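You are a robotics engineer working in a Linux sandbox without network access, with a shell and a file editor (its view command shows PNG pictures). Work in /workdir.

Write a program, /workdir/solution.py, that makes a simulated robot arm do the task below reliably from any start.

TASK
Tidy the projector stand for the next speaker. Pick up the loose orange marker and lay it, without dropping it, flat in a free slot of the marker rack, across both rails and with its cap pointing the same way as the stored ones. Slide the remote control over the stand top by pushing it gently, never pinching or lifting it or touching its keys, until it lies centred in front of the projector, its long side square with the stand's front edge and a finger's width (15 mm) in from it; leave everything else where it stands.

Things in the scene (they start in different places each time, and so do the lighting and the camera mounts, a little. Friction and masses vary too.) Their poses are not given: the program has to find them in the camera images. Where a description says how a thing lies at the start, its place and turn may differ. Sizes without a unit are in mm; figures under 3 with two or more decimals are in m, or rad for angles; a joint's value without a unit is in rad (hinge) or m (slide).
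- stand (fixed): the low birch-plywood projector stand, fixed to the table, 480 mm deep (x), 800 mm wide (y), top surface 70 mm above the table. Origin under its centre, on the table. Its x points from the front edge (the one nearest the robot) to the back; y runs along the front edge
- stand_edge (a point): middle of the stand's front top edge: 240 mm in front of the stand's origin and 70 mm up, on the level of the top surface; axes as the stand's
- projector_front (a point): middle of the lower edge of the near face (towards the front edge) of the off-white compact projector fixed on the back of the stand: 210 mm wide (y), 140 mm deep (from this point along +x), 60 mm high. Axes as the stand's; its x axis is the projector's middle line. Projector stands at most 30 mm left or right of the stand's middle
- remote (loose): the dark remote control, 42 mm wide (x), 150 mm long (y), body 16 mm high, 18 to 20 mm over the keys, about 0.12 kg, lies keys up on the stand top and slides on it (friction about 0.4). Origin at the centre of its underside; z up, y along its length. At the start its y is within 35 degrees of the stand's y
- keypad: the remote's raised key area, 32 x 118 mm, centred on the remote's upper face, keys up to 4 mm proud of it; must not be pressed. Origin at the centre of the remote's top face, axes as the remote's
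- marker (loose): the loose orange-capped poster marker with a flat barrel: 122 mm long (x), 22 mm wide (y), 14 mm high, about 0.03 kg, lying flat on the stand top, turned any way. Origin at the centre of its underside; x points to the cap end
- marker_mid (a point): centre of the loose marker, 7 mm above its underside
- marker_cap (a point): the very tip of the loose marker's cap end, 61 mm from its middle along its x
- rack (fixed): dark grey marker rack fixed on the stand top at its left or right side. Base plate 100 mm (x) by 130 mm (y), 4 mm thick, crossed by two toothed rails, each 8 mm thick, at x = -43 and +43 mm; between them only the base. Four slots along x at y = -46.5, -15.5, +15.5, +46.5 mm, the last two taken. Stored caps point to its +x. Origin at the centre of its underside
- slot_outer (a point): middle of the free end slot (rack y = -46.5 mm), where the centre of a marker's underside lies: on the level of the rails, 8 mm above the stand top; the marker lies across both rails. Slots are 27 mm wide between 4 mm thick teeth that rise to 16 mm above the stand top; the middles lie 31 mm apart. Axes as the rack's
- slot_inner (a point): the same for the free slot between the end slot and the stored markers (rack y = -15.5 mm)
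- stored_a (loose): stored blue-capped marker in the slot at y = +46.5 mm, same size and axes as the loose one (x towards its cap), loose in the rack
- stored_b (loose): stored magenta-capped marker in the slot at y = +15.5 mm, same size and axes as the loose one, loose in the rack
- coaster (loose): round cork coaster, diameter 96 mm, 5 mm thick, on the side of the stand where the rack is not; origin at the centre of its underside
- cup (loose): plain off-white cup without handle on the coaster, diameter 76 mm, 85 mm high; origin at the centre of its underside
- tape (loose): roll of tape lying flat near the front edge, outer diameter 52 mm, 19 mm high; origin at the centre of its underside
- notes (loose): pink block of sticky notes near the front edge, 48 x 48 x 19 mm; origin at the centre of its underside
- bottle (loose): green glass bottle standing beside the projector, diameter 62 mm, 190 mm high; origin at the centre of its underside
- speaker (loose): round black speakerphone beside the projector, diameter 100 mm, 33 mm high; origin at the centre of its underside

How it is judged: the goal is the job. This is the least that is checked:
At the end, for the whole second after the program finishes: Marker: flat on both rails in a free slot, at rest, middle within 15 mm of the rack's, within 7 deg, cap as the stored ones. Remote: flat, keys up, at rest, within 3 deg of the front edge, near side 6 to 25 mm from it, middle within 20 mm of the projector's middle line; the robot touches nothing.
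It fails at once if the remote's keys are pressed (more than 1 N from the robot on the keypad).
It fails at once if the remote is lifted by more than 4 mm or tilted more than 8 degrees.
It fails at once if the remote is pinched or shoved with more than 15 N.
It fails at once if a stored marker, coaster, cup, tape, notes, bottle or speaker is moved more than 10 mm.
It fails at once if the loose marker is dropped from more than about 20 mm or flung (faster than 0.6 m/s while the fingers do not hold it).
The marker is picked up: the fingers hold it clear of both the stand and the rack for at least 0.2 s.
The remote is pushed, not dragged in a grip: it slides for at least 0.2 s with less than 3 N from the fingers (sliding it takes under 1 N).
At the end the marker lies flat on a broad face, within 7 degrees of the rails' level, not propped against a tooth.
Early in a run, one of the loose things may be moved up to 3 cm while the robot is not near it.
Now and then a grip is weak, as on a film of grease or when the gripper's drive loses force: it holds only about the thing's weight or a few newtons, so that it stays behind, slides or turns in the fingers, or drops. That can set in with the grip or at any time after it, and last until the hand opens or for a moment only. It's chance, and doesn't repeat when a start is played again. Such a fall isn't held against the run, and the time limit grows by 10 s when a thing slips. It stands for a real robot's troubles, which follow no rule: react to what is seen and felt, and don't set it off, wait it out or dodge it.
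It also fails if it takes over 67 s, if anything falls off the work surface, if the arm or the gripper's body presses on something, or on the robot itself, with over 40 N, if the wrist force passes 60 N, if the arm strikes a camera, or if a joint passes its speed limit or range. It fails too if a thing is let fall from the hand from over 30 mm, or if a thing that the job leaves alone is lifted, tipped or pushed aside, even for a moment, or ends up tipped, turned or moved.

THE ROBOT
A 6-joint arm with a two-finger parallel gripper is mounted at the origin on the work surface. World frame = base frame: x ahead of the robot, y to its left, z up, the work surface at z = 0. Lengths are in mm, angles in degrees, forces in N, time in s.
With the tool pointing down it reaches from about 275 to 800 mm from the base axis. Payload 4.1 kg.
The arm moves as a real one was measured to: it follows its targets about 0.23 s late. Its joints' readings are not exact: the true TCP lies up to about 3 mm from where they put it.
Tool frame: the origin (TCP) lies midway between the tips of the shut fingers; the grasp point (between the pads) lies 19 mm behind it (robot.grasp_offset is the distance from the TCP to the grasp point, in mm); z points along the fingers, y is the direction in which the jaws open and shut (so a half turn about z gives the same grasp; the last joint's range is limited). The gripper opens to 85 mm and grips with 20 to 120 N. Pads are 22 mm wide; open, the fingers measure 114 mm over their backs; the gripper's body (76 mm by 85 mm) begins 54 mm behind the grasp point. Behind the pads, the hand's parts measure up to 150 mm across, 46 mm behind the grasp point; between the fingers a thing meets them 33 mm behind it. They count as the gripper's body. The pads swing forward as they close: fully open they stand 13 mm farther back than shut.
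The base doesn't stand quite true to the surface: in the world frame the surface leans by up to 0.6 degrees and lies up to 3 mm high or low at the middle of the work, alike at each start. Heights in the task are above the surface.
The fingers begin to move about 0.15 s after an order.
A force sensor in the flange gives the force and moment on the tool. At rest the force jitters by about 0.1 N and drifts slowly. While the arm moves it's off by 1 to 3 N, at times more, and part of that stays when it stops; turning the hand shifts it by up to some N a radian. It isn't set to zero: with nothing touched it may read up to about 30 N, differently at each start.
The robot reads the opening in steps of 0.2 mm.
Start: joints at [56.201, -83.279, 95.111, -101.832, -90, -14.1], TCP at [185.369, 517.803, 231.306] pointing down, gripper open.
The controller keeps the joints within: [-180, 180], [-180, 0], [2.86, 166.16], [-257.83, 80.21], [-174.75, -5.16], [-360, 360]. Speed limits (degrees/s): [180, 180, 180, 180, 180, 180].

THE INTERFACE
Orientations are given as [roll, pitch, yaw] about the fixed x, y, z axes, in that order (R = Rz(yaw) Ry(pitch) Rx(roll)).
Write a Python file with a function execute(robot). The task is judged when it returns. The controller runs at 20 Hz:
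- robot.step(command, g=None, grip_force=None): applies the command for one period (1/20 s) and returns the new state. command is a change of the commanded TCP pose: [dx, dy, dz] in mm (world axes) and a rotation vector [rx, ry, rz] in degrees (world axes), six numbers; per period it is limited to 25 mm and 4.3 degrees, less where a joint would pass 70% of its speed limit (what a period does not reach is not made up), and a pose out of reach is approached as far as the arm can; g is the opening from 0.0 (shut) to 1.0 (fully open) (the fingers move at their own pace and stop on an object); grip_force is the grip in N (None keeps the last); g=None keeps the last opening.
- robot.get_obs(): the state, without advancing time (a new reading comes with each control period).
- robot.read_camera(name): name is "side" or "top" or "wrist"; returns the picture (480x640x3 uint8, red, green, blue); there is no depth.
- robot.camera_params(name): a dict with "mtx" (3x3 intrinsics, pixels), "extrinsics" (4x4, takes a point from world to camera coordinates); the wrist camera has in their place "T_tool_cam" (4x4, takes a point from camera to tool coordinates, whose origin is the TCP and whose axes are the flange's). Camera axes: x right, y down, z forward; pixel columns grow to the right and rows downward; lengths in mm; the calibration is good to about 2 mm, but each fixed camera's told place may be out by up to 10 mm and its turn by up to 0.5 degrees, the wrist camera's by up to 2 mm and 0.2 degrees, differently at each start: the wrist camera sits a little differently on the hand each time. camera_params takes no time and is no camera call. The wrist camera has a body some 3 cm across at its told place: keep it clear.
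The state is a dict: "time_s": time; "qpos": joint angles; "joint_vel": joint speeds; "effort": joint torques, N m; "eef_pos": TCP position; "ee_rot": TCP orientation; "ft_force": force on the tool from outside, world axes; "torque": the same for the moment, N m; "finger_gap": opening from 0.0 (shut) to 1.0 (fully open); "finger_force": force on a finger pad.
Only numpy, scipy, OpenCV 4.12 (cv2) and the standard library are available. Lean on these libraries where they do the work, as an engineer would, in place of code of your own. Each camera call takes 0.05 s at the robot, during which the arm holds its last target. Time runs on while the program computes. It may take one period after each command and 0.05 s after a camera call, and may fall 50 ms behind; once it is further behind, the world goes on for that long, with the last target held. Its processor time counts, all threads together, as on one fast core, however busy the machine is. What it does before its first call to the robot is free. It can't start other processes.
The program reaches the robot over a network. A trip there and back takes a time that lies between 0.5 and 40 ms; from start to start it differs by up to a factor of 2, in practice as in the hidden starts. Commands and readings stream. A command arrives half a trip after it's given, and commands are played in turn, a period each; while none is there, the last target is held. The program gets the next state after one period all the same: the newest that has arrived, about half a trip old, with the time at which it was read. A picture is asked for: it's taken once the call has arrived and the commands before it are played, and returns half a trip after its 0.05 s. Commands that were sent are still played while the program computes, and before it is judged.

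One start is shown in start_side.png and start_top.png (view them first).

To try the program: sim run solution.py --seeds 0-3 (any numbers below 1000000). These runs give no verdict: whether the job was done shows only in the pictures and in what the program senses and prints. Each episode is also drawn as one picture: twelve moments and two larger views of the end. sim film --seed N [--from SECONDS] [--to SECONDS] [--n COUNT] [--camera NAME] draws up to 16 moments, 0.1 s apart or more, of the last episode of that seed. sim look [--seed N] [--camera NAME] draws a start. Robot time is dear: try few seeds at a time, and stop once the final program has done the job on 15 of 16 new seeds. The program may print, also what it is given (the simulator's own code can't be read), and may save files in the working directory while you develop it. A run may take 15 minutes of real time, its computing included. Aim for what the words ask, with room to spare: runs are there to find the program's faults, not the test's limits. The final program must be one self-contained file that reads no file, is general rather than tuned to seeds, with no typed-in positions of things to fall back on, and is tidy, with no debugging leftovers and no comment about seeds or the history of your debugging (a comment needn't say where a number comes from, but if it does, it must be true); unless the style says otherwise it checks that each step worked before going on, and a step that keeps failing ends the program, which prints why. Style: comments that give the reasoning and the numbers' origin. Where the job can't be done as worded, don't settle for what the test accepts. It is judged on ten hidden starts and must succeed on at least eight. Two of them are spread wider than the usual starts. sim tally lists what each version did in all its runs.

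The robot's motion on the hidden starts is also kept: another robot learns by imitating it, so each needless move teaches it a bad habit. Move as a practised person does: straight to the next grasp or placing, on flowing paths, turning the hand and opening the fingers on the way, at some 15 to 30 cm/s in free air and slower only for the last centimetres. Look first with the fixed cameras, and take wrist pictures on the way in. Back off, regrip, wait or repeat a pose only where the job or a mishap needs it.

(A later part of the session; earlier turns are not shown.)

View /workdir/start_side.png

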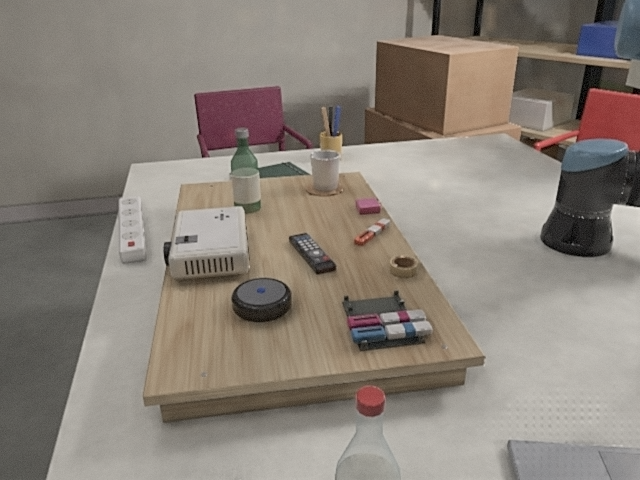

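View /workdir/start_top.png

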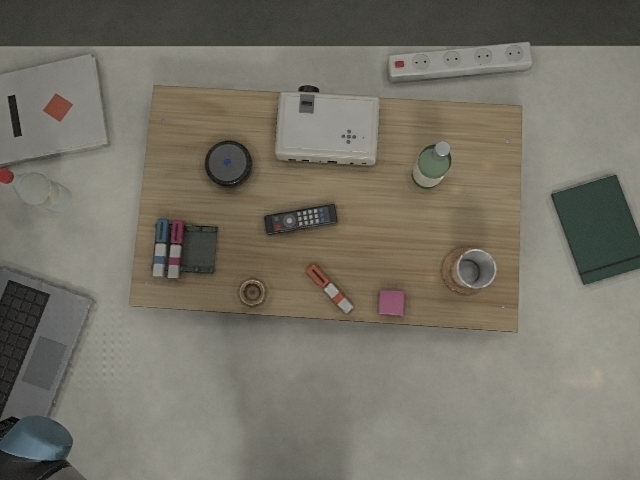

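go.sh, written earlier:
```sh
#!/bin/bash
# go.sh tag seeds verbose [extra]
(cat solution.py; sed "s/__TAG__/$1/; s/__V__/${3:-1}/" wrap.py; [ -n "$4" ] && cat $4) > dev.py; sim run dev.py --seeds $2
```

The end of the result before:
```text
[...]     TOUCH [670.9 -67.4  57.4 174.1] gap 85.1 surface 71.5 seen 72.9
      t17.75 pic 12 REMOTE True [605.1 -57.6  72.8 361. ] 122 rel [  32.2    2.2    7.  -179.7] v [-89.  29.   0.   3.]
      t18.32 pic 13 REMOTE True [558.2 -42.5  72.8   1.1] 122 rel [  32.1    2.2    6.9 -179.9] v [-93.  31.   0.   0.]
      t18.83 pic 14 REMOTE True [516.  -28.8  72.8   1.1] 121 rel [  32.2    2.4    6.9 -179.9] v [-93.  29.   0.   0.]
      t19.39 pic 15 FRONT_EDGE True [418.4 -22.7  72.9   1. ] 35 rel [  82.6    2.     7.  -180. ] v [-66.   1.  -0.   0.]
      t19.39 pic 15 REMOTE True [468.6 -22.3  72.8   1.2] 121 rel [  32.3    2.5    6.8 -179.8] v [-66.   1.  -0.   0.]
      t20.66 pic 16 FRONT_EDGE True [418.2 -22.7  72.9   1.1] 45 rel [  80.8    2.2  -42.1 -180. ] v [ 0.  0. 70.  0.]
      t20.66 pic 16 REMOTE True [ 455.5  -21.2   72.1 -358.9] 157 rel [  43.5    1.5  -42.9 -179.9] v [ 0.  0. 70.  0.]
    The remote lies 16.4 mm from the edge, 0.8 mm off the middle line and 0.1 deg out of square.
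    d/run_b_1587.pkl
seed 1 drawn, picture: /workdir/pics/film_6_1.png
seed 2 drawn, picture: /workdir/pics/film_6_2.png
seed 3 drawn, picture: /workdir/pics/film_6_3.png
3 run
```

```bash
cd /workdir; python3 show.py d/run_b_1587.pkl p 5 6 7 8 16 -1;  python3 show.py d/run_b_1587.pkl t 10.2 11.4; python3 show.py d/run_b_3343.pkl t 9.8 10.8
```

View /workdir/m.png

```text
10.20 [  0.    0.  -26.3   0. ] [532.7 225.  100.6] -179.0 [ 4.3 -0.8  0.3] gap 21.1 f 25.9 g 0.00
10.25 [  0.    0.  -19.7   0. ] [532.7 225.1  97.7] -179.0 [ 4.8 -1.4 -0.2] gap 21.1 f 25.9 g 0.00
10.30 [  0.    0.  -14.8   0. ] [532.7 225.1  95.1] -179.0 [ 4.3 -1.5  0.6] gap 21.1 f 25.9 g 0.00
10.35 [  0.    0.  -11.1   0. ] [532.7 225.2  93.1] -179.0 [ 4.2 -0.9 -0.2] gap 21.1 f 25.9 g 0.00
10.40 [  0.   0. -10.   0.] [532.7 225.2  91.4] -179.0 [ 4.6 -0.5 -0.4] gap 21.1 f 25.9 g 0.00
10.45 [  0.   0. -10.   0.] [532.7 225.2  90. ] -179.0 [ 4.1 -0.9 -0.1] gap 21.1 f 25.9 g 0.00
10.50 [  0.   0. -10.   0.] [532.7 225.2  89. ] -179.0 [ 4.1 -0.8  0.9] gap 21.1 f 25.9 g 0.00
10.55 [  0.   0. -10.   0.] [532.7 225.2  88.1] -179.0 [ 4.5 -0.6  0.3] gap 21.1 f 25.9 g 0.00
10.60 [  0.   0. -10.   0.] [532.7 225.3  87.3] -179.0 [ 4.7 -0.8  0.2] gap 21.1 f 25.9 g 0.00
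10.65 [  0.   0. -10.   0.] [532.7 225.3  86.6] -179.0 [ 4.1 -0.7 -0.5] gap 21.1 f 25.9 g 0.00
10.70 [  0.   0. -10.   0.] [532.7 225.3  86. ] -179.0 [ 4.9 -1.   0.1] gap 21.1 f 25.9 g 0.00
10.75 [  0.   0. -10.   0.] [532.7 225.3  85.5] -179.0 [ 5.  -0.8 -0.3] gap 21.1 f 25.9 g 0.00
10.80 [  0.   0. -10.   0.] [532.7 225.3  84.9] -179.0 [ 4.5 -0.6  0.3] gap 21.1 f 25.9 g 0.00
10.85 [ 0.   0.  -3.3  0. ] [532.7 225.3  84.4] -179.0 [ 5.1 -0.7  0. ] gap 21.1 f 25.9 g 0.00
10.90 [0. 0. 0. 0.] [532.7 225.3  83.9] -179.0 [ 4.5 -1.2 -0. ] gap 21.1 f 25.9 g 0.00
10.95 [0. 0. 0. 0.] [532.7 225.3  83.5] -179.0 [ 4.6 -0.5 -0. ] gap 21.1 f 25.9 g 0.00
11.00 [0. 0. 0. 0.] [532.7 225.3  83.1] -179.0 [ 5.1 -0.8  0.2] gap 21.1 f 25.9 g 0.00
11.05 [0 0 0 0] [532.7 225.3  82.9] -179.0 [ 4.7 -0.7  0.4] gap 21.1 f 25.9 g 0.40
11.10 [0 0 0 0] [532.7 225.3  82.7] -179.0 [ 4.9 -0.9  0.3] gap 21.1 f 25.9 g 0.40
11.15 [0 0 0 0] [532.7 225.3  82.6] -179.0 [ 4.9 -1.1  0.3] gap 21.1 f 25.9 g 0.40
11.20 [0 0 0 0] [532.7 225.3  82.5] -179.0 [ 4.7 -0.6  0.7] gap 25.7 f 0.0 g 0.40
11.25 [0 0 0 0] [532.7 225.3  82.5] -179.0 [ 4.4 -0.7  0.6] gap 32.7 f 0.0 g 0.40
11.30 [ 0.  0. 30.  0.] [532.7 225.3  82.5] -179.0 [ 4.7 -1.   0.2] gap 33.9 f 0.0 g 0.40
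11.35 [ 0.  0. 60.  0.] [532.7 225.3  82.5] -179.0 [ 4.6 -0.6  0.3] gap 34.1 f 0.0 g 0.40
11.40 [ 0.  0. 90.  0.] [532.6 225.3  82.9] -179.0 [ 4.8 -0.6 -0.2] gap 34.1 f 0.0 g 0.40
9.80 [  0.   0. -10.   0.] [554.3 241.   85.6] 165.4 [ -1.5  -3.5 -23.2] gap 21.1 f 26.2 g 0.00
9.85 [  0.   0. -10.   0.] [554.3 241.   84.4] 165.4 [ -1.6  -3.1 -23.2] gap 21.1 f 26.2 g 0.00
9.90 [  0.   0. -10.   0.] [554.3 241.   83.5] 165.4 [ -1.7  -3.3 -23.2] gap 21.1 f 26.2 g 0.00
9.95 [  0.   0. -10.   0.] [554.3 241.   82.7] 165.4 [ -1.8  -3.1 -23.4] gap 21.1 f 26.2 g 0.00
10.00 [  0.   0. -10.   0.] [554.3 241.   82. ] 165.4 [ -1.9  -3.1 -22.6] gap 21.1 f 26.2 g 0.00
10.05 [  0.   0. -10.   0.] [554.3 241.   81.4] 165.4 [ -1.5  -3.2 -22.5] gap 21.1 f 26.2 g 0.00
10.10 [  0.   0. -10.   0.] [554.3 241.   80.8] 165.4 [ -1.6  -3.1 -23.4] gap 21.1 f 26.2 g 0.00
10.15 [  0.   0. -10.   0.] [554.3 241.   80.2] 165.4 [ -1.6  -3.2 -23.3] gap 21.1 f 26.2 g 0.00
10.20 [ 0.   0.  -6.1  0. ] [554.3 241.   79.7] 165.4 [ -2.   -3.4 -22.5] gap 21.1 f 26.3 g 0.00
10.25 [0. 0. 0. 0.] [554.4 241.1  79.3] 165.4 [ -2.3  -3.6 -19.9] gap 21.1 f 26.6 g 0.00
10.30 [0. 0. 0. 0.] [554.5 241.1  79.1] 165.4 [ -3.3  -3.4 -14.6] gap 21.1 f 27.2 g 0.00
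10.35 [ 4.1  1.1 29.9  0. ] [554.7 241.1  79. ] 165.4 [ -4.3  -3.3 -11.9] gap 21.1 f 27.5 g 0.00
10.40 [0 0 0 0] [554.8 241.2  79. ] 165.4 [ -4.4  -3.3 -11.8] gap 21.1 f 27.5 g 0.40
10.45 [0 0 0 0] [554.8 241.2  79.1] 165.4 [ -3.3  -3.2 -14.9] gap 21.1 f 27.1 g 0.40
10.50 [0 0 0 0] [554.8 241.2  79.2] 165.4 [ -2.5  -3.  -17.3] gap 21.1 f 26.9 g 0.40
10.55 [0 0 0 0] [554.6 241.1  79. ] 165.4 [ -1.6  -2.9 -23. ] gap 25.9 f 0.0 g 0.40
10.60 [0 0 0 0] [554.5 241.1  78.9] 165.4 [ -1.9  -3.2 -22.6] gap 32.9 f 0.0 g 0.40
10.65 [ 0.  0. 30.  0.] [554.5 241.1  78.9] 165.4 [ -1.6  -3.2 -22.8] gap 33.9 f 0.0 g 0.40
10.70 [ 0.  0. 60.  0.] [554.5 241.1  79. ] 165.4 [ -1.2  -2.8 -22.9] gap 34.1 f 0.0 g 0.40
10.75 [ 0.  0. 90.  0.] [554.4 241.1  79.4] 165.4 [ -1.4  -3.  -23.4] gap 34.1 f 0.0 g 0.40
10.80 [  0.   0. 120.   0.] [554.4 241.1  80.4] 165.4 [ -1.9  -3.3 -22.8] gap 34.1 f 0.0 g 0.40
```

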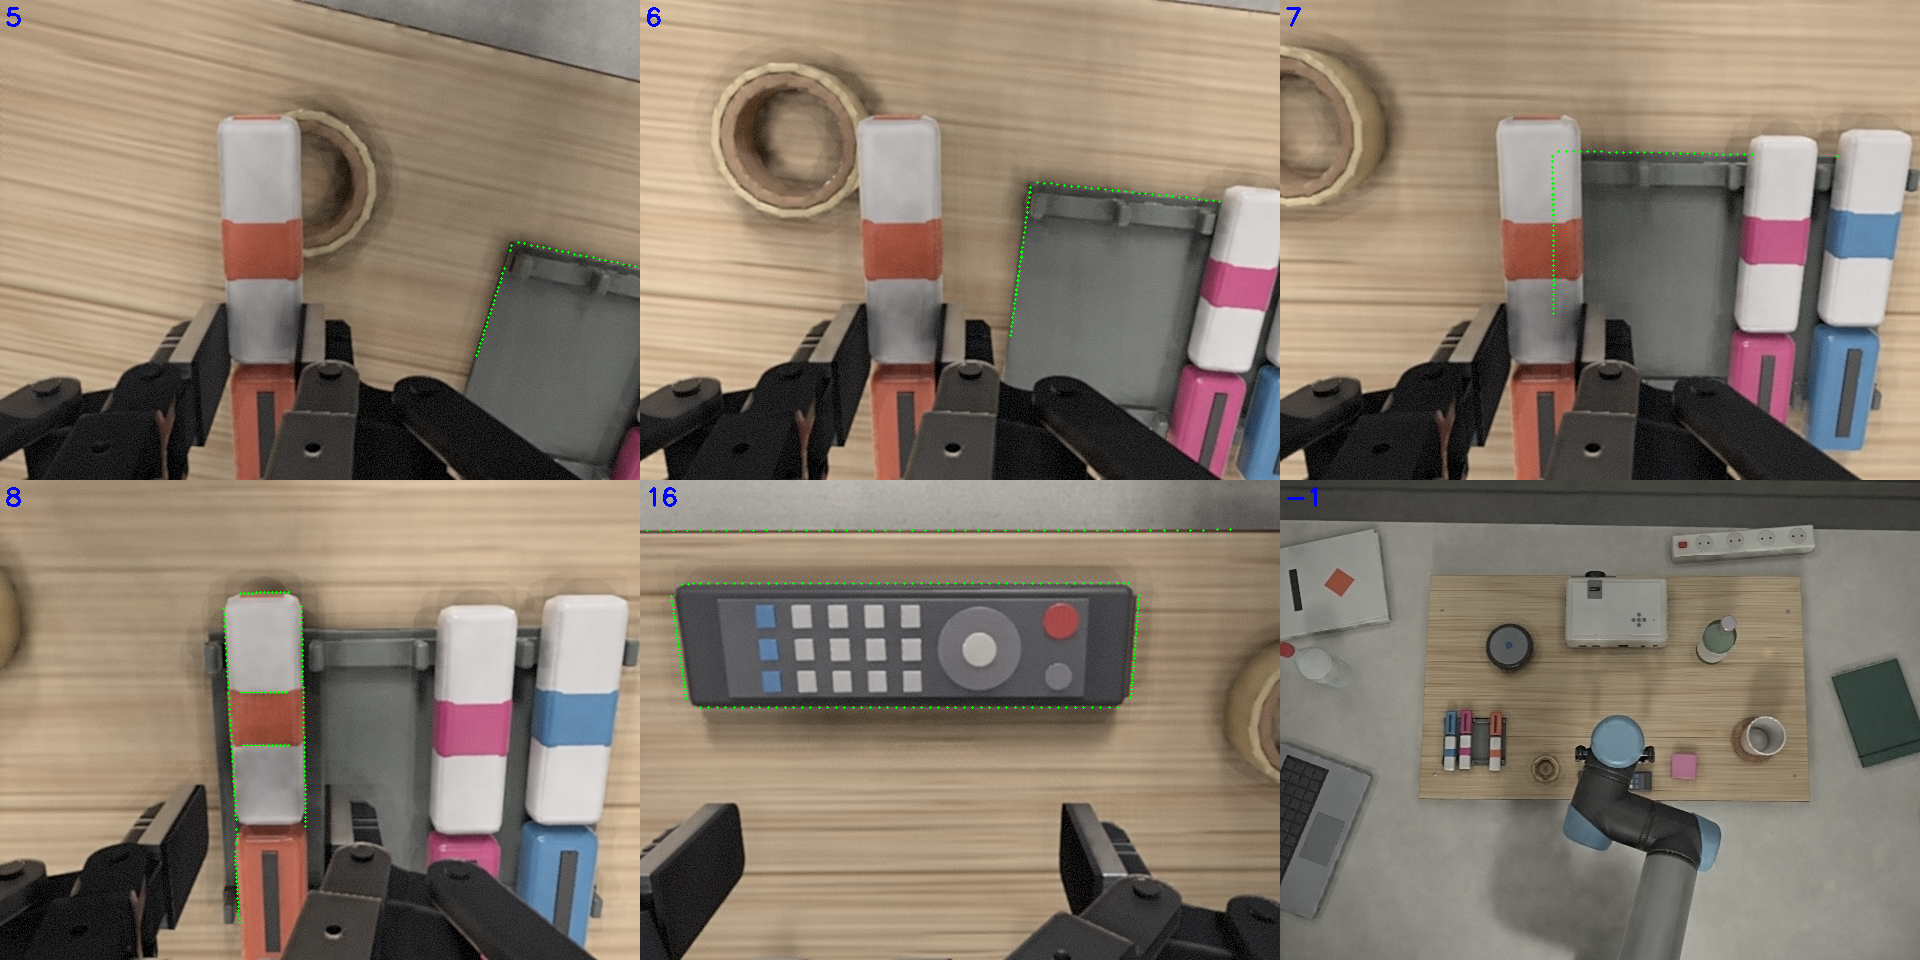

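```bash
cd /workdir; python3 -c "
import pickle,glob,numpy as np
for f in sorted(glob.glob('d/run_*')):
    L=pickle.load(open(f,'rb'))
    print(f,[round((o['time_s']-L['steps'][k-1][1]['time_s'])*1000) for n,im,k,o in L['pics'] if k and n=='wrist'])
    print('   next',[round((L['steps'][k][1]['time_s']-o['time_s'])*1000) for n,im,k,o in L['pics'] if k<len(L['steps'])])
"
```

```text
d/run_a_9.pkl [58, 67, 67, 67, 58, 67, 67, 67, 58, 67, 67, 67, 58, 58, 67, 67, 67]
   next [225, 125, 50, 50, 50, 100, 50, 50, 108, 50, 50, 50, 50, 50, 50, 50, 50, 50, 50]
d/run_b_1587.pkl [67, 67, 67, 58, 67, 67, 58, 67, 67, 58, 67, 67, 58, 67, 67]
   next [192, 100, 50, 50, 50, 50, 50, 50, 158, 100, 50, 50, 50, 50, 50, 50]
d/run_b_3343.pkl [58, 58, 67, 58, 58, 67, 58, 58, 58, 58, 67, 58, 58, 67, 67]
   next [167, 50, 50, 50, 50, 50, 50, 50, 108, 50, 50, 50, 50, 50, 50, 50]
d/run_b_557.pkl [58, 58, 67, 58, 58, 67, 67, 58, 67, 58, 58, 67, 58, 58, 67]
   next [183, 100, 50, 50, 50, 50, 50, 50, 108, 50, 50, 50, 50, 50, 50, 50]
```

```bash
cd /workdir; python3 - <<'E'
s=open('solution.py').read()
def rep(a,b):
    global s
    assert a in s,a
    s=s.replace(a,b)
rep("PICTURE_AGE = 0.057   # s from exposure to the state read after the call, measured on moving passes\n","")
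rep('''        image = self.robot.read_camera("wrist")
        self.state = self.robot.get_obs()
''','''        asked = self.time
        image = self.robot.read_camera("wrist")
        self.state = self.robot.get_obs()
        # Measured on moving passes: exposed 8 ms after the last state, 50 to 60 ms before this one.
        exposed = np.clip(asked + 0.008, self.time - 0.06, self.time - 0.05)
''')
rep("self.time - PICTURE_AGE + np.array","exposed + np.array")
rep("# and PICTURE_AGE is off by some ms, depending on the network.","# and the time of exposure is off by a few ms, depending on the network.")
rep("30, 0.3, 0.005])","30, 0.3, 0.003])")
rep('''    it is on an outline (1), and how fast the hand's motion shifts that plane (1).''','''    it is on an outline (1), how fast the hand's motion shifts that plane (1), and a weight (1).''')
s=s.replace("np.zeros((0, 9))","np.zeros((0, 10))")
rep('''        rows.append(np.c_[points, planes, np.full(len(points), is_outline), drift][good])''','''        # The points of one edge share much of their error, the more so when it moves.
        weight = np.sqrt(15 / max(good.sum(), 4)) / np.hypot(1, drift / 100)
        rows.append(np.c_[points, planes, np.full(len(points), is_outline), drift, weight][good])''')
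rep("return np.r_[np.sign(r) * np.sqrt(np.log1p(r * r)), (x - prior) / self.doubt]","""return np.r_[rows[:, 9] * np.sign(r) * np.sqrt(np.log1p(r * r)),
                             (x - prior) / self.doubt]""")
rep('''    """How far the fingertips stand behind the TCP: they swing on an arc, 13 mm back when open.
    The 57 mm link, upright at a 10 mm opening, is a model that matches those 13 mm roughly."""
    return 57 - np.sqrt(57 ** 2 - (opening / 2 - 5) ** 2)''','''    """How far the fingertips stand behind the TCP: 13 mm when open. They swing on an arc,
    taken here as a parabola."""
    return 13 * (opening / FULL_OPENING) ** 2''')
rep("PUSH_HEIGHT = 7.0 ","PUSH_HEIGHT = 5.0 ")
rep("min(creep + 5 * left, 130)","min(creep + 2 * left + left ** 2 / 4, 130)")
rep('''        # The held marker hides the rack's nearest edge on arrival, so the rack is measured
        # while the hand is still these distances away.
        marks, misses, lifted = [60, 25, 2], 0, False
''','''        # On arrival the held marker hides the rack's nearest edge, so that is measured at the
        # first two of these distances; the last picture adds the far teeth, and so the height.
        marks, misses, lifted = [85, 45, 4], 0, False
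''')
rep('''            arm.travel(target, clear, slope=0.1, top=clear + 10)
''','''            if self.rack.seen and arm.distance(target) < 5:
                arm.steer(target, clear - 16, sink=70)  # still 10 mm above the teeth
            else:
                arm.travel(target, clear, slope=0.1, top=clear + 10)
''')
rep("near = arm.distance(target) < marks[0]","near = arm.distance(target, arm.pose) < marks[0]")
rep('''    def distance(self, target):
        """What is left of the commanded way to `target`, sideways and turning."""
        return np.linalg.norm(self.error(target) * self.WEIGHTS)''','''    def distance(self, target, start=None):
        """The way left to `target`, sideways and turning; by default from the commanded pose."""
        return np.linalg.norm(self.error(target, start) * self.WEIGHTS)''')
rep("np.linalg.norm(arm.error(target, arm.pose) * arm.WEIGHTS) < marks[0]","arm.distance(target, arm.pose) < marks[0]")
rep("seated - [0, 0, 3, 0], 5, 10,","seated - [0, 0, 6, 0], 8, 12,");rep("down to 3 mm below","down to 6 mm below")
open('solution.py','w').write(s)
E
cat >> wrap.py <<'E'
_lower = MarkerJob.lower
def _l(self, t, *a):
    r = _lower(self, t, *a); print('  lower touched', r, 'at %.1f over expected' % (self.arm.pose[2] - t[2] - 6), 'held', self.held.round(1)); return r
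MarkerJob.lower = _l
_slip = MarkerJob.slip
def _s(self, v):
    r = _slip(self, v)
    if r > 1.5: print('  slip %.1f px at %.1f' % (r, self.arm.time))
    return r
MarkerJob.slip = _s
E
./go.sh c 4-9 1 | grep -v "FRONT_EDGE\|REMOTE True.*  [4-6]\.[0-9] "
```

```text
seed 4: ran (17.87 s, 0.17 s of it while the program computed)
  peaks (forces smoothed over 0.04 s; joint_speed as a share of its limit): {'wrist_N': 10.86, 'joint_speed': 0.27}
  printed:
      t3.23 pic 1 MARKER True [484.   35.7  65.7 117.9] 150 rel [  36.2    2.4 -109.7  174.5] v [  64. -108. -110.  -30.]
      t3.64 pic 2 MARKER True [483.8  35.8  65.6 117.9] 316 rel [   6.4    2.5  -74.7 -179.9] v [  34.  -32. -102.   -1.]
      t4.85 pic 3 MARKER True [483.3  35.8  65.6 118.2] 103 rel [  -0.3   -0.6   -5.8 -179.7] v [ 1. -0.  1.  0.]
      t7.42 pic 5 RACK True [ 524.  -220.3   68.    -5. ] 62 rel [-17.    2.3 -54.1 163.4] v [  11. -129.  -16.  -53.]
      t7.64 pic 6 RACK True [ 523.8 -220.5   68.3   -5.1] 112 rel [-15.9 -21.8 -50.3 172.1] v [ 18. -77. -14. -30.]
      t8.11 pic 7 RACK True [ 523.8 -220.5   68.1   -5. ] 134 rel [ -2.  -45.1 -40.3 179.7] v [  8. -16. -50.  -5.]
      lower touched True at 0.1 over expected held [  -0.3   -0.6   -5.8 -179.7]
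      t9.62 pic 8 MARKER True [ 520.2 -267.7   74.7   -5.2] 144 rel [  -0.8    0.3  -18.9 -179.8] v [  1.  -1. 100.   0.]
      t11.60 pic 10 REMOTE True [622.8 115.9  65.2 -13. ] 148 rel [ 17.5 -33.4 -66.4 179.6] v [124. 116. -26.  -3.]
      t11.91 pic 11 REMOTE True [622.2 115.8  65.7 -12.8] 302 rel [  36.4   -6.2  -51.4 -179.8] v [ 39.  37. -81.  -0.]
      t13.57 pic 12 REMOTE True [598.2 107.2  65.6 354.6] 122 rel [  31.2   -1.1    7.9 -179.9] v [-86. -34.   0.   4.]
      t14.13 pic 13 REMOTE True [552.7  88.1  65.6 355.5] 123 rel [  31.4   -1.4    7.8 -179.8] v [-90. -39.   0.   0.]
      t14.65 pic 14 REMOTE True [511.   70.5  65.7 355.7] 124 rel [  31.5   -1.3    7.9 -179.6] v [-92. -31.   0.  -3.]
      t15.17 pic 15 REMOTE True [470.1  67.3  65.6 355.2] 124 rel [  31.5   -1.9    7.9 -179.7] v [-61.   3.  -0.  -0.]
      t16.38 pic 16 REMOTE True [457.3  67.7  65.7 355.6] 158 rel [  43.5   -1.6  -41.1 -180. ] v [ 0.  0. 71.  0.]
    The remote lies 15.2 mm from the edge, 0.3 mm off the middle line and 0.1 deg out of square.
    d/run_c_1034.pkl
seed 5: ran (16.07 s, 0.12 s of it while the program computed)
  peaks (forces smoothed over 0.04 s; joint_speed as a share of its limit): {'wrist_N': 16.79, 'joint_speed': 0.37}
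  printed:
      t2.42 pic 1 MARKER True [483.3  79.4  65.5 268.8] 74 rel [ -32.   -26.3 -109.1 -177.7] v [  90. -139. -109.    6.]
      t2.78 pic 2 MARKER True [483.2  79.6  66.5 268.8] 212 rel [  -4.7   -4.4  -73.6 -179.4] v [  31.  -35. -107.    4.]
      t3.99 pic 3 MARKER True [484.6  79.5  66.5 269.2] 105 rel [   0.    -1.3   -5.8 -179.6] v [ 1. -0.  0.  0.]
      t5.92 pic 5 RACK True [552.2 345.3  65.8 -10.1] 101 rel [  26.6  -94.7  -57.2 -161.9] v [ 37. 138. -16.  51.]
      t6.14 pic 6 RACK True [552.3 345.3  66.  -10.3] 126 rel [  10.2  -73.8  -53.6 -170.6] v [ 21.  81. -14.  29.]
      slip 1.6 px at 6.7
      t6.65 pic 7 RACK True [551.9 345.   65.6  -9.8] 149 rel [   1.1  -49.2  -43.5 -178.5] v [  3.  13. -50.   5.]
      lower touched True at -0.3 over expected held [   0.    -1.3   -5.8 -179.6]
      t8.26 pic 8 MARKER True [545.  298.8  71.5 -10.3] 143 rel [ -0.9  -1.1 -18.9 179.9] v [  1.   0. 100.   0.]
      t9.93 pic 10 REMOTE True [622.3  15.4  66.3  27.6] 122 rel [  28.6   36.1  -65.6 -176. ] v [ 100. -111.  -29.   15.]
      t10.25 pic 11 REMOTE True [621.8  14.6  69.6  27.5] 275 rel [  38.9    7.6  -47.2 -179.2] v [ 30. -33. -80.   6.]
      t11.92 pic 12 REMOTE True [589.9  19.4  69.5   4.1] 124 rel [  32.9    0.7    7.9 -179.9] v [-90.  -3.   0. -48.]
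      t12.43 pic 13 REMOTE True [546.9  31.1  69.5  -2.7] 124 rel [ 33.    0.9   7.8 180. ] v [-94.  25.   0.  -1.]
      t12.98 pic 14 REMOTE True [498.4  43.3  69.5 357.2] 124 rel [  33.1    1.1    7.8 -180. ] v [-97.  15.   0.  -0.]
      t14.59 pic 15 REMOTE True [454.9  48.1  69.1 357.1] 158 rel [ 45.    0.5 -41.5 179.9] v [ 0.  0. 71.  0.]
    The remote lies 13.6 mm from the edge, 0.5 mm off the middle line and -0.5 deg out of square.
    d/run_c_1256.pkl
seed 6: ran (16.12 s, 0.14 s of it while the program computed)
  peaks (forces smoothed over 0.04 s; joint_speed as a share of its limit): {'wrist_N': 25.42, 'joint_speed': 0.28}
  printed:
      t2.65 pic 1 MARKER True [488.4   6.1  68.8 278.3] 89 rel [ -34.5  -22.2 -105.5 -176.9] v [  79. -143. -109.    7.]
      t3.01 pic 2 MARKER True [488.2   6.3  69.5 278.2] 228 rel [  -4.5   -5.3  -71.2 -179.1] v [ 38. -29. -99.   6.]
      t4.22 pic 3 MARKER True [489.4   6.7  69.5 278.6] 105 rel [   0.2   -1.1   -5.7 -179.7] v [ 1. -0.  1. -0.]
      slip 4.9 px at 4.8
      slip 5.0 px at 6.4
      t6.31 pic 5 RACK True [537.2 286.8  69.6   8.9] 67 rel [   5.1  -94.1  -55.8 -162.9] v [ 27. 129. -17.  51.]
      slip 4.9 px at 6.6
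      t6.52 pic 6 RACK True [537.2 286.8  69.7   8.8] 91 rel [  -3.7  -72.7  -52.4 -171.2] v [ 26.  80. -13.  29.]
      slip 4.9 px at 7.1
      t7.03 pic 7 RACK True [537.4 286.8  68.5   8.9] 114 rel [  -0.2  -49.   -43.4 -179.1] v [  6.  13. -49.   4.]
      lower touched True at 4.2 over expected held [   0.2   -1.1   -5.7 -179.7]
      t8.34 pic 8 MARKER True [545.2 241.   77.3   8.8] 144 rel [  -0.3   -1.2  -20.5 -179.8] v [  1.   0. 101.   0.]
      t9.97 pic 10 REMOTE True [620.6 -42.4  71.2  -5.6] 146 rel [  9.1  28.6 -64.3 178.6] v [ 116. -127.  -23.   -6.]
      t12.04 pic 12 REMOTE True [591.4 -32.   71.2 359.2] 122 rel [  31.1    0.9    7.9 -179.6] v [-89.  34.   0.   1.]
      t12.61 pic 13 REMOTE True [544.9 -14.7  71.1 359.2] 121 rel [  31.2    1.4    7.8 -179.6] v [-92.  36.   0.   0.]
      t13.18 pic 14 REMOTE True [497.3   0.2  71.1 359. ] 122 rel [  31.3    0.8    7.8 -179.8] v [-96.  11.  -0.  -0.]
      t14.63 pic 15 REMOTE True [466.1   2.2  71.2 358.9] 158 rel [ 43.3   0.5 -41.1 180. ] v [ 0.  0. 72.  0.]
    The remote lies 16.2 mm from the edge, 0.5 mm off the middle line and 0.0 deg out of square.
    d/run_c_3756.pkl
seed 7: ran (17.51 s, 0.16 s of it while the program computed)
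  peaks (forces smoothed over 0.04 s; joint_speed as a share of its limit): {'wrist_N': 18.26, 'joint_speed': 0.44}
  printed:
      t3.52 pic 1 MARKER True [480.6  99.8  68.4  65.5] 144 rel [   4.4   22.3 -104.5 -170.8] v [  55.  -81. -109.   33.]
      t3.88 pic 2 MARKER True [480.5  99.9  68.   65.5] 307 rel [  -0.4    3.5  -71.7 -178.2] v [ 23. -11. -98.  12.]
      t5.08 pic 3 MARKER True [480.3  99.8  68.   66.2] 104 rel [   0.2   -0.3   -5.8 -179.2] v [ 1. -0.  0.  0.]
      t7.30 pic 5 RACK True [ 527.1 -201.3   70.5   -9.3] 92 rel [-14.1  10.1 -53.2 168.7] v [  17. -176.  -17.  -38.]
      t7.46 pic 6 RACK True [ 526.9 -201.6   70.6   -9.3] 144 rel [-11.3 -13.8 -50.4 173.6] v [  11. -109.  -15.  -24.]
      t7.97 pic 7 RACK True [ 526.9 -201.6   70.2   -9.2] 166 rel [  -0.2  -44.7  -40.3 -179.6] v [  2. -17. -50.  -4.]
      lower touched True at 0.5 over expected held [   0.2   -0.3   -5.8 -179.2]
      t9.47 pic 8 MARKER True [ 520.3 -248.9   76.9   -9.8] 145 rel [  -0.9    0.9  -18.9 -179.9] v [  1.  -1. 100.   0.]
      t11.39 pic 10 REMOTE True [610.6  89.1  69.4  22.7] 140 rel [  -0.7  -15.7  -64.5 -177.3] v [117. 120. -24.  11.]
      t11.80 pic 11 REMOTE True [610.6  89.2  69.8  22.7] 295 rel [  33.2   -2.   -45.9 -179.6] v [ 36.  30. -79.   2.]
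      t13.51 pic 12 REMOTE True [580.   93.7  69.8   1.3] 122 rel [ 31.6   1.    7.9 180. ] v [-92.   2.   0. -31.]
      t14.07 pic 13 REMOTE True [531.7 104.4  69.8 357.4] 122 rel [  31.5    0.9    7.9 -179.8] v [-96.  21.   0.  -0.]
      t14.62 pic 14 REMOTE True [482.4 112.5  69.8 357.3] 122 rel [  31.6    0.9    7.8 -179.9] v [-93.   8.   0.   0.]
      t16.03 pic 15 REMOTE True [455.8 114.5  69.5 357.2] 157 rel [  43.     0.7  -41.4 -180. ] v [ 0.  0. 72.  0.]
    The remote lies 15.8 mm from the edge, 0.2 mm off the middle line and 0.0 deg out of square.
    d/run_c_1993.pkl
seed 8: ran (17.62 s, 0.14 s of it while the program computed)
  peaks (forces smoothed over 0.04 s; joint_speed as a share of its limit): {'wrist_N': 17.69, 'joint_speed': 0.33}
  printed:
      t2.80 pic 1 MARKER True [482.1  37.2  68.1 185.6] 129 rel [  10.9  -25.3 -105.1  178.6] v [  75. -126. -109.  -17.]
      t3.01 pic 2 MARKER True [481.7  37.8  67.4 185.9] 267 rel [   2.1   -4.7  -86.7 -178.7] v [ 34. -56. -87.  -5.]
      t4.33 pic 3 MARKER True [481.5  37.5  67.6 186.5] 101 rel [  -0.4   -0.2   -5.6 -179.4] v [ 1. -0.  0. -0.]
      slip 1.7 px at 7.4
      t7.35 pic 5 RACK True [512.8 322.3  67.1  -3.4] 65 rel [  26.2  -74.9  -56.4 -159. ] v [  9.  81. -16.  59.]
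      slip 1.9 px at 7.7
      t7.61 pic 6 RACK True [512.9 322.1  67.   -3.4] 95 rel [   9.   -62.1  -52.5 -170.3] v [  7.  55. -14.  33.]
      slip 1.9 px at 8.1
      t8.07 pic 7 RACK True [513.  322.   67.   -3.5] 118 rel [   0.6  -47.8  -42.8 -178.8] v [  1.   9. -49.   5.]
      lower touched True at -1.0 over expected held [  -0.4   -0.2   -5.6 -179.4]
      t9.74 pic 8 MARKER True [510.2 275.7  76.7  -3.9] 144 rel [  -0.2   -0.2  -14.2 -179.8] v [  1.   0. 101.  -0.]
      t11.68 pic 11 REMOTE True [631.5  22.2  69.2 -12. ] 292 rel [ 33.2   3.9 -49.2 179.9] v [ 42. -35. -78.   0.]
      t13.39 pic 12 REMOTE True [601.2  24.4  69.2 362. ] 121 rel [  30.8   -0.2    7.9 -180. ] v [-95.  11.   0.   9.]
      t13.91 pic 13 REMOTE True [556.2  26.7  69.2   2.8] 121 rel [ 31.2   0.2   7.9 179.7] v [-97.   6.   0.   0.]
      t14.42 pic 14 REMOTE True [511.5  29.5  69.1   3.1] 121 rel [ 31.    0.    7.8 180. ] v [-98.   4.   0.  -0.]
      t14.93 pic 15 REMOTE True [469.6  29.5  69.1   3. ] 122 rel [ 31.   -0.5   7.8 179.9] v [-62.  -3.  -0.  -0.]
      t16.14 pic 16 REMOTE True [457.4  28.7  69.3   3.3] 158 rel [ 42.9  -0.4 -41.  179.8] v [ 1.  0. 71. -0.]
    The remote lies 15.1 mm from the edge, 0.3 mm off the middle line and -0.1 deg out of square.
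    d/run_c_4975.pkl
seed 9: ran (30.99 s, 0.62 s of it while the program computed)
  peaks (forces smoothed over 0.04 s; joint_speed as a share of its limit): {'wrist_N': 31.08, 'joint_speed': 0.31}
  printed:
      t3.01 pic 1 MARKER True [494.3  -3.   70.2 174. ] 126 rel [  10.4  -37.5 -103.8  176.2] v [  75. -126. -109.  -19.]
      t3.38 pic 2 MARKER True [493.2  -2.4  67.4 174.5] 261 rel [  -3.4   -8.3  -73.4 -179.7] v [-10. -52. -93.  -2.]
      t4.59 pic 3 MARKER True [492.7  -4.   67.6 175.3] 104 rel [  -0.5   -1.6   -5.6 -179.2] v [ 1. -0.  1.  0.]
      t7.83 pic 5 RACK True [518.  324.6  66.4  -8.6] 49 rel [  34.9  -68.9  -56.7 -159.8] v [  7.  89. -17.  56.]
      t8.06 pic 6 RACK True [518.4 327.1  66.6  -8.6] 80 rel [  20.1  -61.9  -53.1 -168.9] v [-2. 37. -9. 24.]
      t8.62 pic 7 RACK False [518.4 327.1  66.6  -8.6] 80 rel [   1.6  -49.2  -43.1 -178.5] v [ -4.  10. -50.   5.]
      t8.62 pic 7 RACK False [518.4 327.1  66.6  -8.6] 0 rel [   1.6  -49.2  -43.1 -178.5] v [ -4.  10. -50.   5.]
      lower touched True at 6.2 over expected held [  -0.5   -1.6   -5.6 -179.2]
      lower touched False at -5.4 over expected held [  -0.5   -1.6   -5.6 -179.2]
    14.4 s: the marker met something above the rails
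      t15.44 pic 9 MARKER True [494.   -2.3  67.5 174.2] 126 rel [   0.1   -1.4 -105.  -179.5] v [-1.  0. 38.  0.]
      t15.62 pic 10 MARKER True [493.9  -2.3  67.3 174. ] 267 rel [   0.2   -1.2 -108.4 -179.8] v [-0. -1.  5.  1.]
      t17.27 pic 11 MARKER True [493.2  -3.7  67.4 174.7] 104 rel [  -0.7   -1.5   -5.5 -179.3] v [ 1. -0.  0. -0.]
      t20.45 pic 13 RACK True [518.1 325.   66.3  -8.7] 49 rel [  35.4  -69.5  -56.8 -159.6] v [  7.  90. -17.  56.]
      t20.68 pic 14 RACK True [518.8 329.7  66.8  -8.7] 80 rel [  20.9  -65.   -53.  -168.7] v [ -2.  39. -10.  25.]
      t21.24 pic 15 RACK False [518.8 329.7  66.8  -8.7] 80 rel [   1.3  -49.5  -43.  -178.6] v [ -4.  13. -49.   6.]
      t21.24 pic 15 RACK True [517.1 321.1  66.5  -9.1] 41 rel [   1.5  -40.8  -43.3 -179. ] v [ -4.  13. -49.   6.]
      lower touched True at -1.0 over expected held [  -0.7   -1.5   -5.5 -179.3]
      t22.98 pic 16 MARKER True [509.5 275.5  76.2  -9.5] 142 rel [  -0.3   -1.6  -14.2 -179.7] v [  1.   0. 101.   0.]
      t24.71 pic 18 REMOTE True [633.   -3.   71.2  10.1] 133 rel [  12.8   31.4  -62.  -177.6] v [ 125. -106.  -27.    8.]
      t27.23 pic 21 REMOTE True [563.2  25.9  71.1   3.4] 122 rel [  31.5    1.8    7.8 -179.7] v [-89.  41.   0.  -0.]
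      t27.74 pic 22 REMOTE True [522.   43.9  71.1   3.2] 120 rel [  31.6    2.3    7.8 -179.7] v [-92.  34.  -0.   1.]
      t28.30 pic 23 REMOTE True [477.7  49.8  71.1   3.3] 120 rel [  31.7    2.3    7.8 -179.8] v [-55.  -1.  -0.   0.]
      t29.51 pic 24 REMOTE True [ 466.9   50.6   70.8 -356.9] 157 rel [ 43.5   1.2 -41.5 180. ] v [ 0.  0. 71.  0.]
    The remote lies 15.4 mm from the edge, 0.8 mm off the middle line and -0.2 deg out of square.
    d/run_c_33.pkl
seed 4 drawn, picture: /workdir/pics/film_12_4.png
seed 5 drawn, picture: /workdir/pics/film_12_5.png
seed 6 drawn, picture: /workdir/pics/film_12_6.png
seed 7 drawn, picture: /workdir/pics/film_12_7.png
seed 8 drawn, picture: /workdir/pics/film_12_8.png
seed 9 drawn, picture: /workdir/pics/film_12_9.png
6 run
```

```bash
cd /workdir; python3 show.py d/run_c_3756.pkl p 3 4 8; cp m.png m2.png; python3 show.py d/run_c_33.pkl p 4 5 6 7 15 16; python3 -c "
import cv2,numpy as np; cv2.imwrite('m.png',np.vstack([cv2.imread('m.png'),cv2.imread('m2.png')]))"; python3 show.py d/run_c_3756.pkl t 4 5.0;  python3 show.py d/run_c_3756.pkl t 7.3 8.2; python3 show.py d/run_c_33.pkl t 8.9 9.8
```

View /workdir/m.png

```text
4.03 [0 0 0 0] [488.2   6.3  75.5] 98.2 [-11.   21.5   2.6] gap 40.1 f 0.0 g 0.00
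4.08 [0 0 0 0] [488.2   6.4  75.3] 98.2 [-11.   21.6   2.7] gap 35.3 f 0.0 g 0.00
4.12 [0 0 0 0] [488.2   6.3  75.2] 98.2 [-11.   21.5   2. ] gap 28.1 f 0.0 g 0.00
4.17 [0 0 0 0] [488.2   6.3  75.1] 98.2 [-16.1  23.7  18.5] gap 21.1 f 27.4 g 0.00
4.22 [0 0 0 0] [488.3   6.3  75.2] 98.2 [-11.2  21.8   6.6] gap 21.1 f 25.9 g 0.00
4.34 [ 0.  0. 30.  0.] [488.3   6.3  75.2] 98.2 [-12.   21.9   7. ] gap 21.1 f 26.0 g 0.00
4.39 [ 0.  0. 60.  0.] [488.3   6.3  75.2] 98.2 [-10.7  21.9   3. ] gap 21.1 f 25.7 g 0.00
4.44 [ 0.  0. 90.  0.] [488.2   6.4  75.4] 98.2 [-11.2  21.9   2. ] gap 21.6 f 7.7 g 0.00
4.49 [  0.   0. 120.   0.] [488.1   6.4  76.4] 98.2 [-10.5  21.2   1.2] gap 21.7 f 2.7 g 0.00
4.54 [  0.   0. 150.   0.] [488.1   6.4  78.2] 98.2 [-11.4  21.4   2.1] gap 21.7 f 2.3 g 0.00
4.59 [  0.    0.  143.7   0. ] [488.1   6.4  81.2] 98.2 [-11.3  20.9   1.6] gap 20.4 f 27.0 g 0.00
4.64 [  3.6  16.5 123.4   6.5] [488.2   6.3  85.3] 98.2 [-10.5  21.8   1.5] gap 20.4 f 24.7 g 0.00
4.69 [  7.1  33.1 103.2  13. ] [488.3   6.4  90.4] 98.3 [-11.3  21.3   2.7] gap 20.4 f 24.7 g 0.00
4.74 [10.7 49.6 83.1 19.6] [488.4   6.6  95.9] 98.4 [-10.9  21.6   2.5] gap 20.4 f 24.7 g 0.00
4.86 [14.3 66.2 63.4 26.1] [489.    8.3 108.2] 99.1 [-10.6  21.4   2.6] gap 20.4 f 24.7 g 0.00
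4.91 [17.8 82.7 44.  32.6] [489.2   9.3 112.1] 99.4 [-10.3  21.8   1.7] gap 20.4 f 24.7 g 0.00
4.96 [21.4 99.3 25.4 39.1] [489.4  10.7 115.4] 100.0 [-10.9  21.4   2. ] gap 20.4 f 24.7 g 0.00
7.34 [  0.    0.  -29.1   0. ] [544.8 239.6  98.4] -171.5 [-15.4  15.8   3.3] gap 20.4 f 24.7 g 0.00
7.39 [  0.    0.  -22.9   0. ] [544.8 239.7  95.8] -171.5 [-15.4  16.7   2.8] gap 20.4 f 24.7 g 0.00
7.44 [  0.    0.  -18.8   0. ] [544.8 239.7  93.5] -171.5 [-15.1  15.8   3. ] gap 20.4 f 24.7 g 0.00
7.49 [  0.   0. -16.   0.] [544.8 239.7  91.5] -171.5 [-15.   15.6   2. ] gap 20.4 f 24.7 g 0.00
7.54 [  0.    0.  -13.9   0. ] [544.8 239.7  89.8] -171.5 [-15.1  15.8   2. ] gap 20.4 f 24.7 g 0.00
7.59 [  0.    0.  -12.3   0. ] [544.8 239.7  88.4] -171.5 [-16.1  15.5   2.8] gap 20.4 f 24.7 g 0.00
7.64 [  0.   0. -12.   0.] [544.9 239.7  87.1] -171.5 [-15.2  15.9   3.1] gap 20.4 f 24.9 g 0.00
7.69 [  0.   0. -12.   0.] [545.1 239.8  86.6] -171.5 [-19.5  16.   19.3] gap 20.4 f 26.8 g 0.00
7.74 [ 5.   1.7 81.   0. ] [545.5 239.9  86.4] -171.4 [-21.1  15.2  27.1] gap 20.4 f 27.7 g 0.00
7.79 [0 0 0 0] [545.8 239.9  86.4] -171.4 [-21.7  14.8  29. ] gap 20.4 f 28.1 g 0.40
7.84 [0 0 0 0] [545.7 240.   86.5] -171.4 [-19.8  15.6  21.8] gap 20.4 f 27.3 g 0.40
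7.89 [0 0 0 0] [545.7 239.9  86.7] -171.4 [-17.7  16.2  16.1] gap 20.4 f 26.5 g 0.40
7.94 [0 0 0 0] [545.4 239.9  86.5] -171.4 [-15.2  15.9   2.8] gap 25.0 f 0.0 g 0.40
7.99 [0 0 0 0] [545.1 239.8  86.2] -171.4 [-15.6  16.4   2.6] gap 32.4 f 0.0 g 0.40
8.04 [ 0.  0. 30.  0.] [545.1 239.8  86.2] -171.4 [-15.4  16.    2.9] gap 33.9 f 0.0 g 0.40
8.09 [ 0.  0. 60.  0.] [545.1 239.8  86.4] -171.4 [-15.4  16.1   2.6] gap 34.1 f 0.0 g 0.40
8.14 [ 0.  0. 90.  0.] [545.1 239.8  86.8] -171.4 [-15.9  15.7   2.5] gap 34.1 f 0.0 g 0.40
8.19 [  0.   0. 120.   0.] [545.1 239.8  87.9] -171.5 [-15.6  16.    2.5] gap 34.1 f 0.0 g 0.40
8.93 [  0.    0.  -38.2   0. ] [510.9 279.5  98.3] 170.6 [-11.2  -1.1 -12.1] gap 21.1 f 25.7 g 0.00
8.98 [  0.    0.  -28.6   0. ] [510.8 279.5  95.9] 170.6 [-10.8  -1.2 -13.1] gap 21.1 f 25.7 g 0.00
9.03 [  0.    0.  -22.6   0. ] [510.8 279.5  93.5] 170.6 [-11.8  -1.4 -13.3] gap 21.1 f 25.7 g 0.00
9.08 [  0.    0.  -18.6   0. ] [510.8 279.5  91.2] 170.6 [-11.9  -1.2 -12.5] gap 21.1 f 25.7 g 0.00
9.13 [  0.    0.  -15.8   0. ] [510.7 279.5  89.3] 170.6 [-12.   -1.9 -12.2] gap 21.1 f 25.7 g 0.00
9.18 [  0.    0.  -13.7   0. ] [510.8 279.6  87.7] 170.6 [-12.3  -1.1  -8.9] gap 21.1 f 26.1 g 0.00
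9.23 [  0.    0.  -12.2   0. ] [511.1 279.7  86.7] 170.6 [-15.6  -2.6   7.9] gap 21.1 f 27.9 g 0.00
9.28 [  6.8   2.2 100.4   0. ] [511.6 279.9  86.5] 170.6 [-18.7  -3.4  16.9] gap 21.1 f 29.1 g 0.00
9.33 [ 0.  0. 30.  0.] [511.8 280.   86.4] 170.6 [-20.4  -3.3  20.1] gap 21.1 f 29.4 g 0.00
9.38 [ 0.  0. 60.  0.] [511.8 280.   86.6] 170.6 [-15.7  -1.7   9. ] gap 21.1 f 28.1 g 0.00
9.43 [ 0.  0. 90.  0.] [511.8 280.   87. ] 170.6 [-10.5  -0.5  -5.4] gap 21.1 f 26.5 g 0.00
9.48 [  0.   0. 120.   0.] [511.4 279.8  87.7] 170.6 [-10.6  -1.8 -10.7] gap 21.1 f 25.9 g 0.00
9.53 [  0.   0. 150.   0.] [511.  279.7  89.4] 170.6 [-11.5  -1.7 -13.2] gap 21.1 f 25.7 g 0.00
9.58 [  0.    0.  131.1   0. ] [510.9 279.6  92.4] 170.6 [-12.2  -1.6 -13.2] gap 21.1 f 25.7 g 0.00
9.63 [  0.    0.  110.9   0. ] [511.  279.6  96.7] 170.6 [-11.9  -0.9 -12.9] gap 21.1 f 25.7 g 0.00
9.68 [ -0.7 -11.5  90.8  -7.3] [511.1 279.7 101.7] 170.6 [-11.7  -1.5 -13.6] gap 21.1 f 25.7 g 0.00
9.73 [ -1.4 -23.1  70.9 -14.6] [511.2 279.7 107.1] 170.6 [-11.2  -1.6 -11.5] gap 21.1 f 25.7 g 0.00
9.78 [ -2.1 -34.6  51.3 -21.9] [511.3 279.5 112.4] 170.5 [-11.5  -2.1 -11.5] gap 21.1 f 25.7 g 0.00
```

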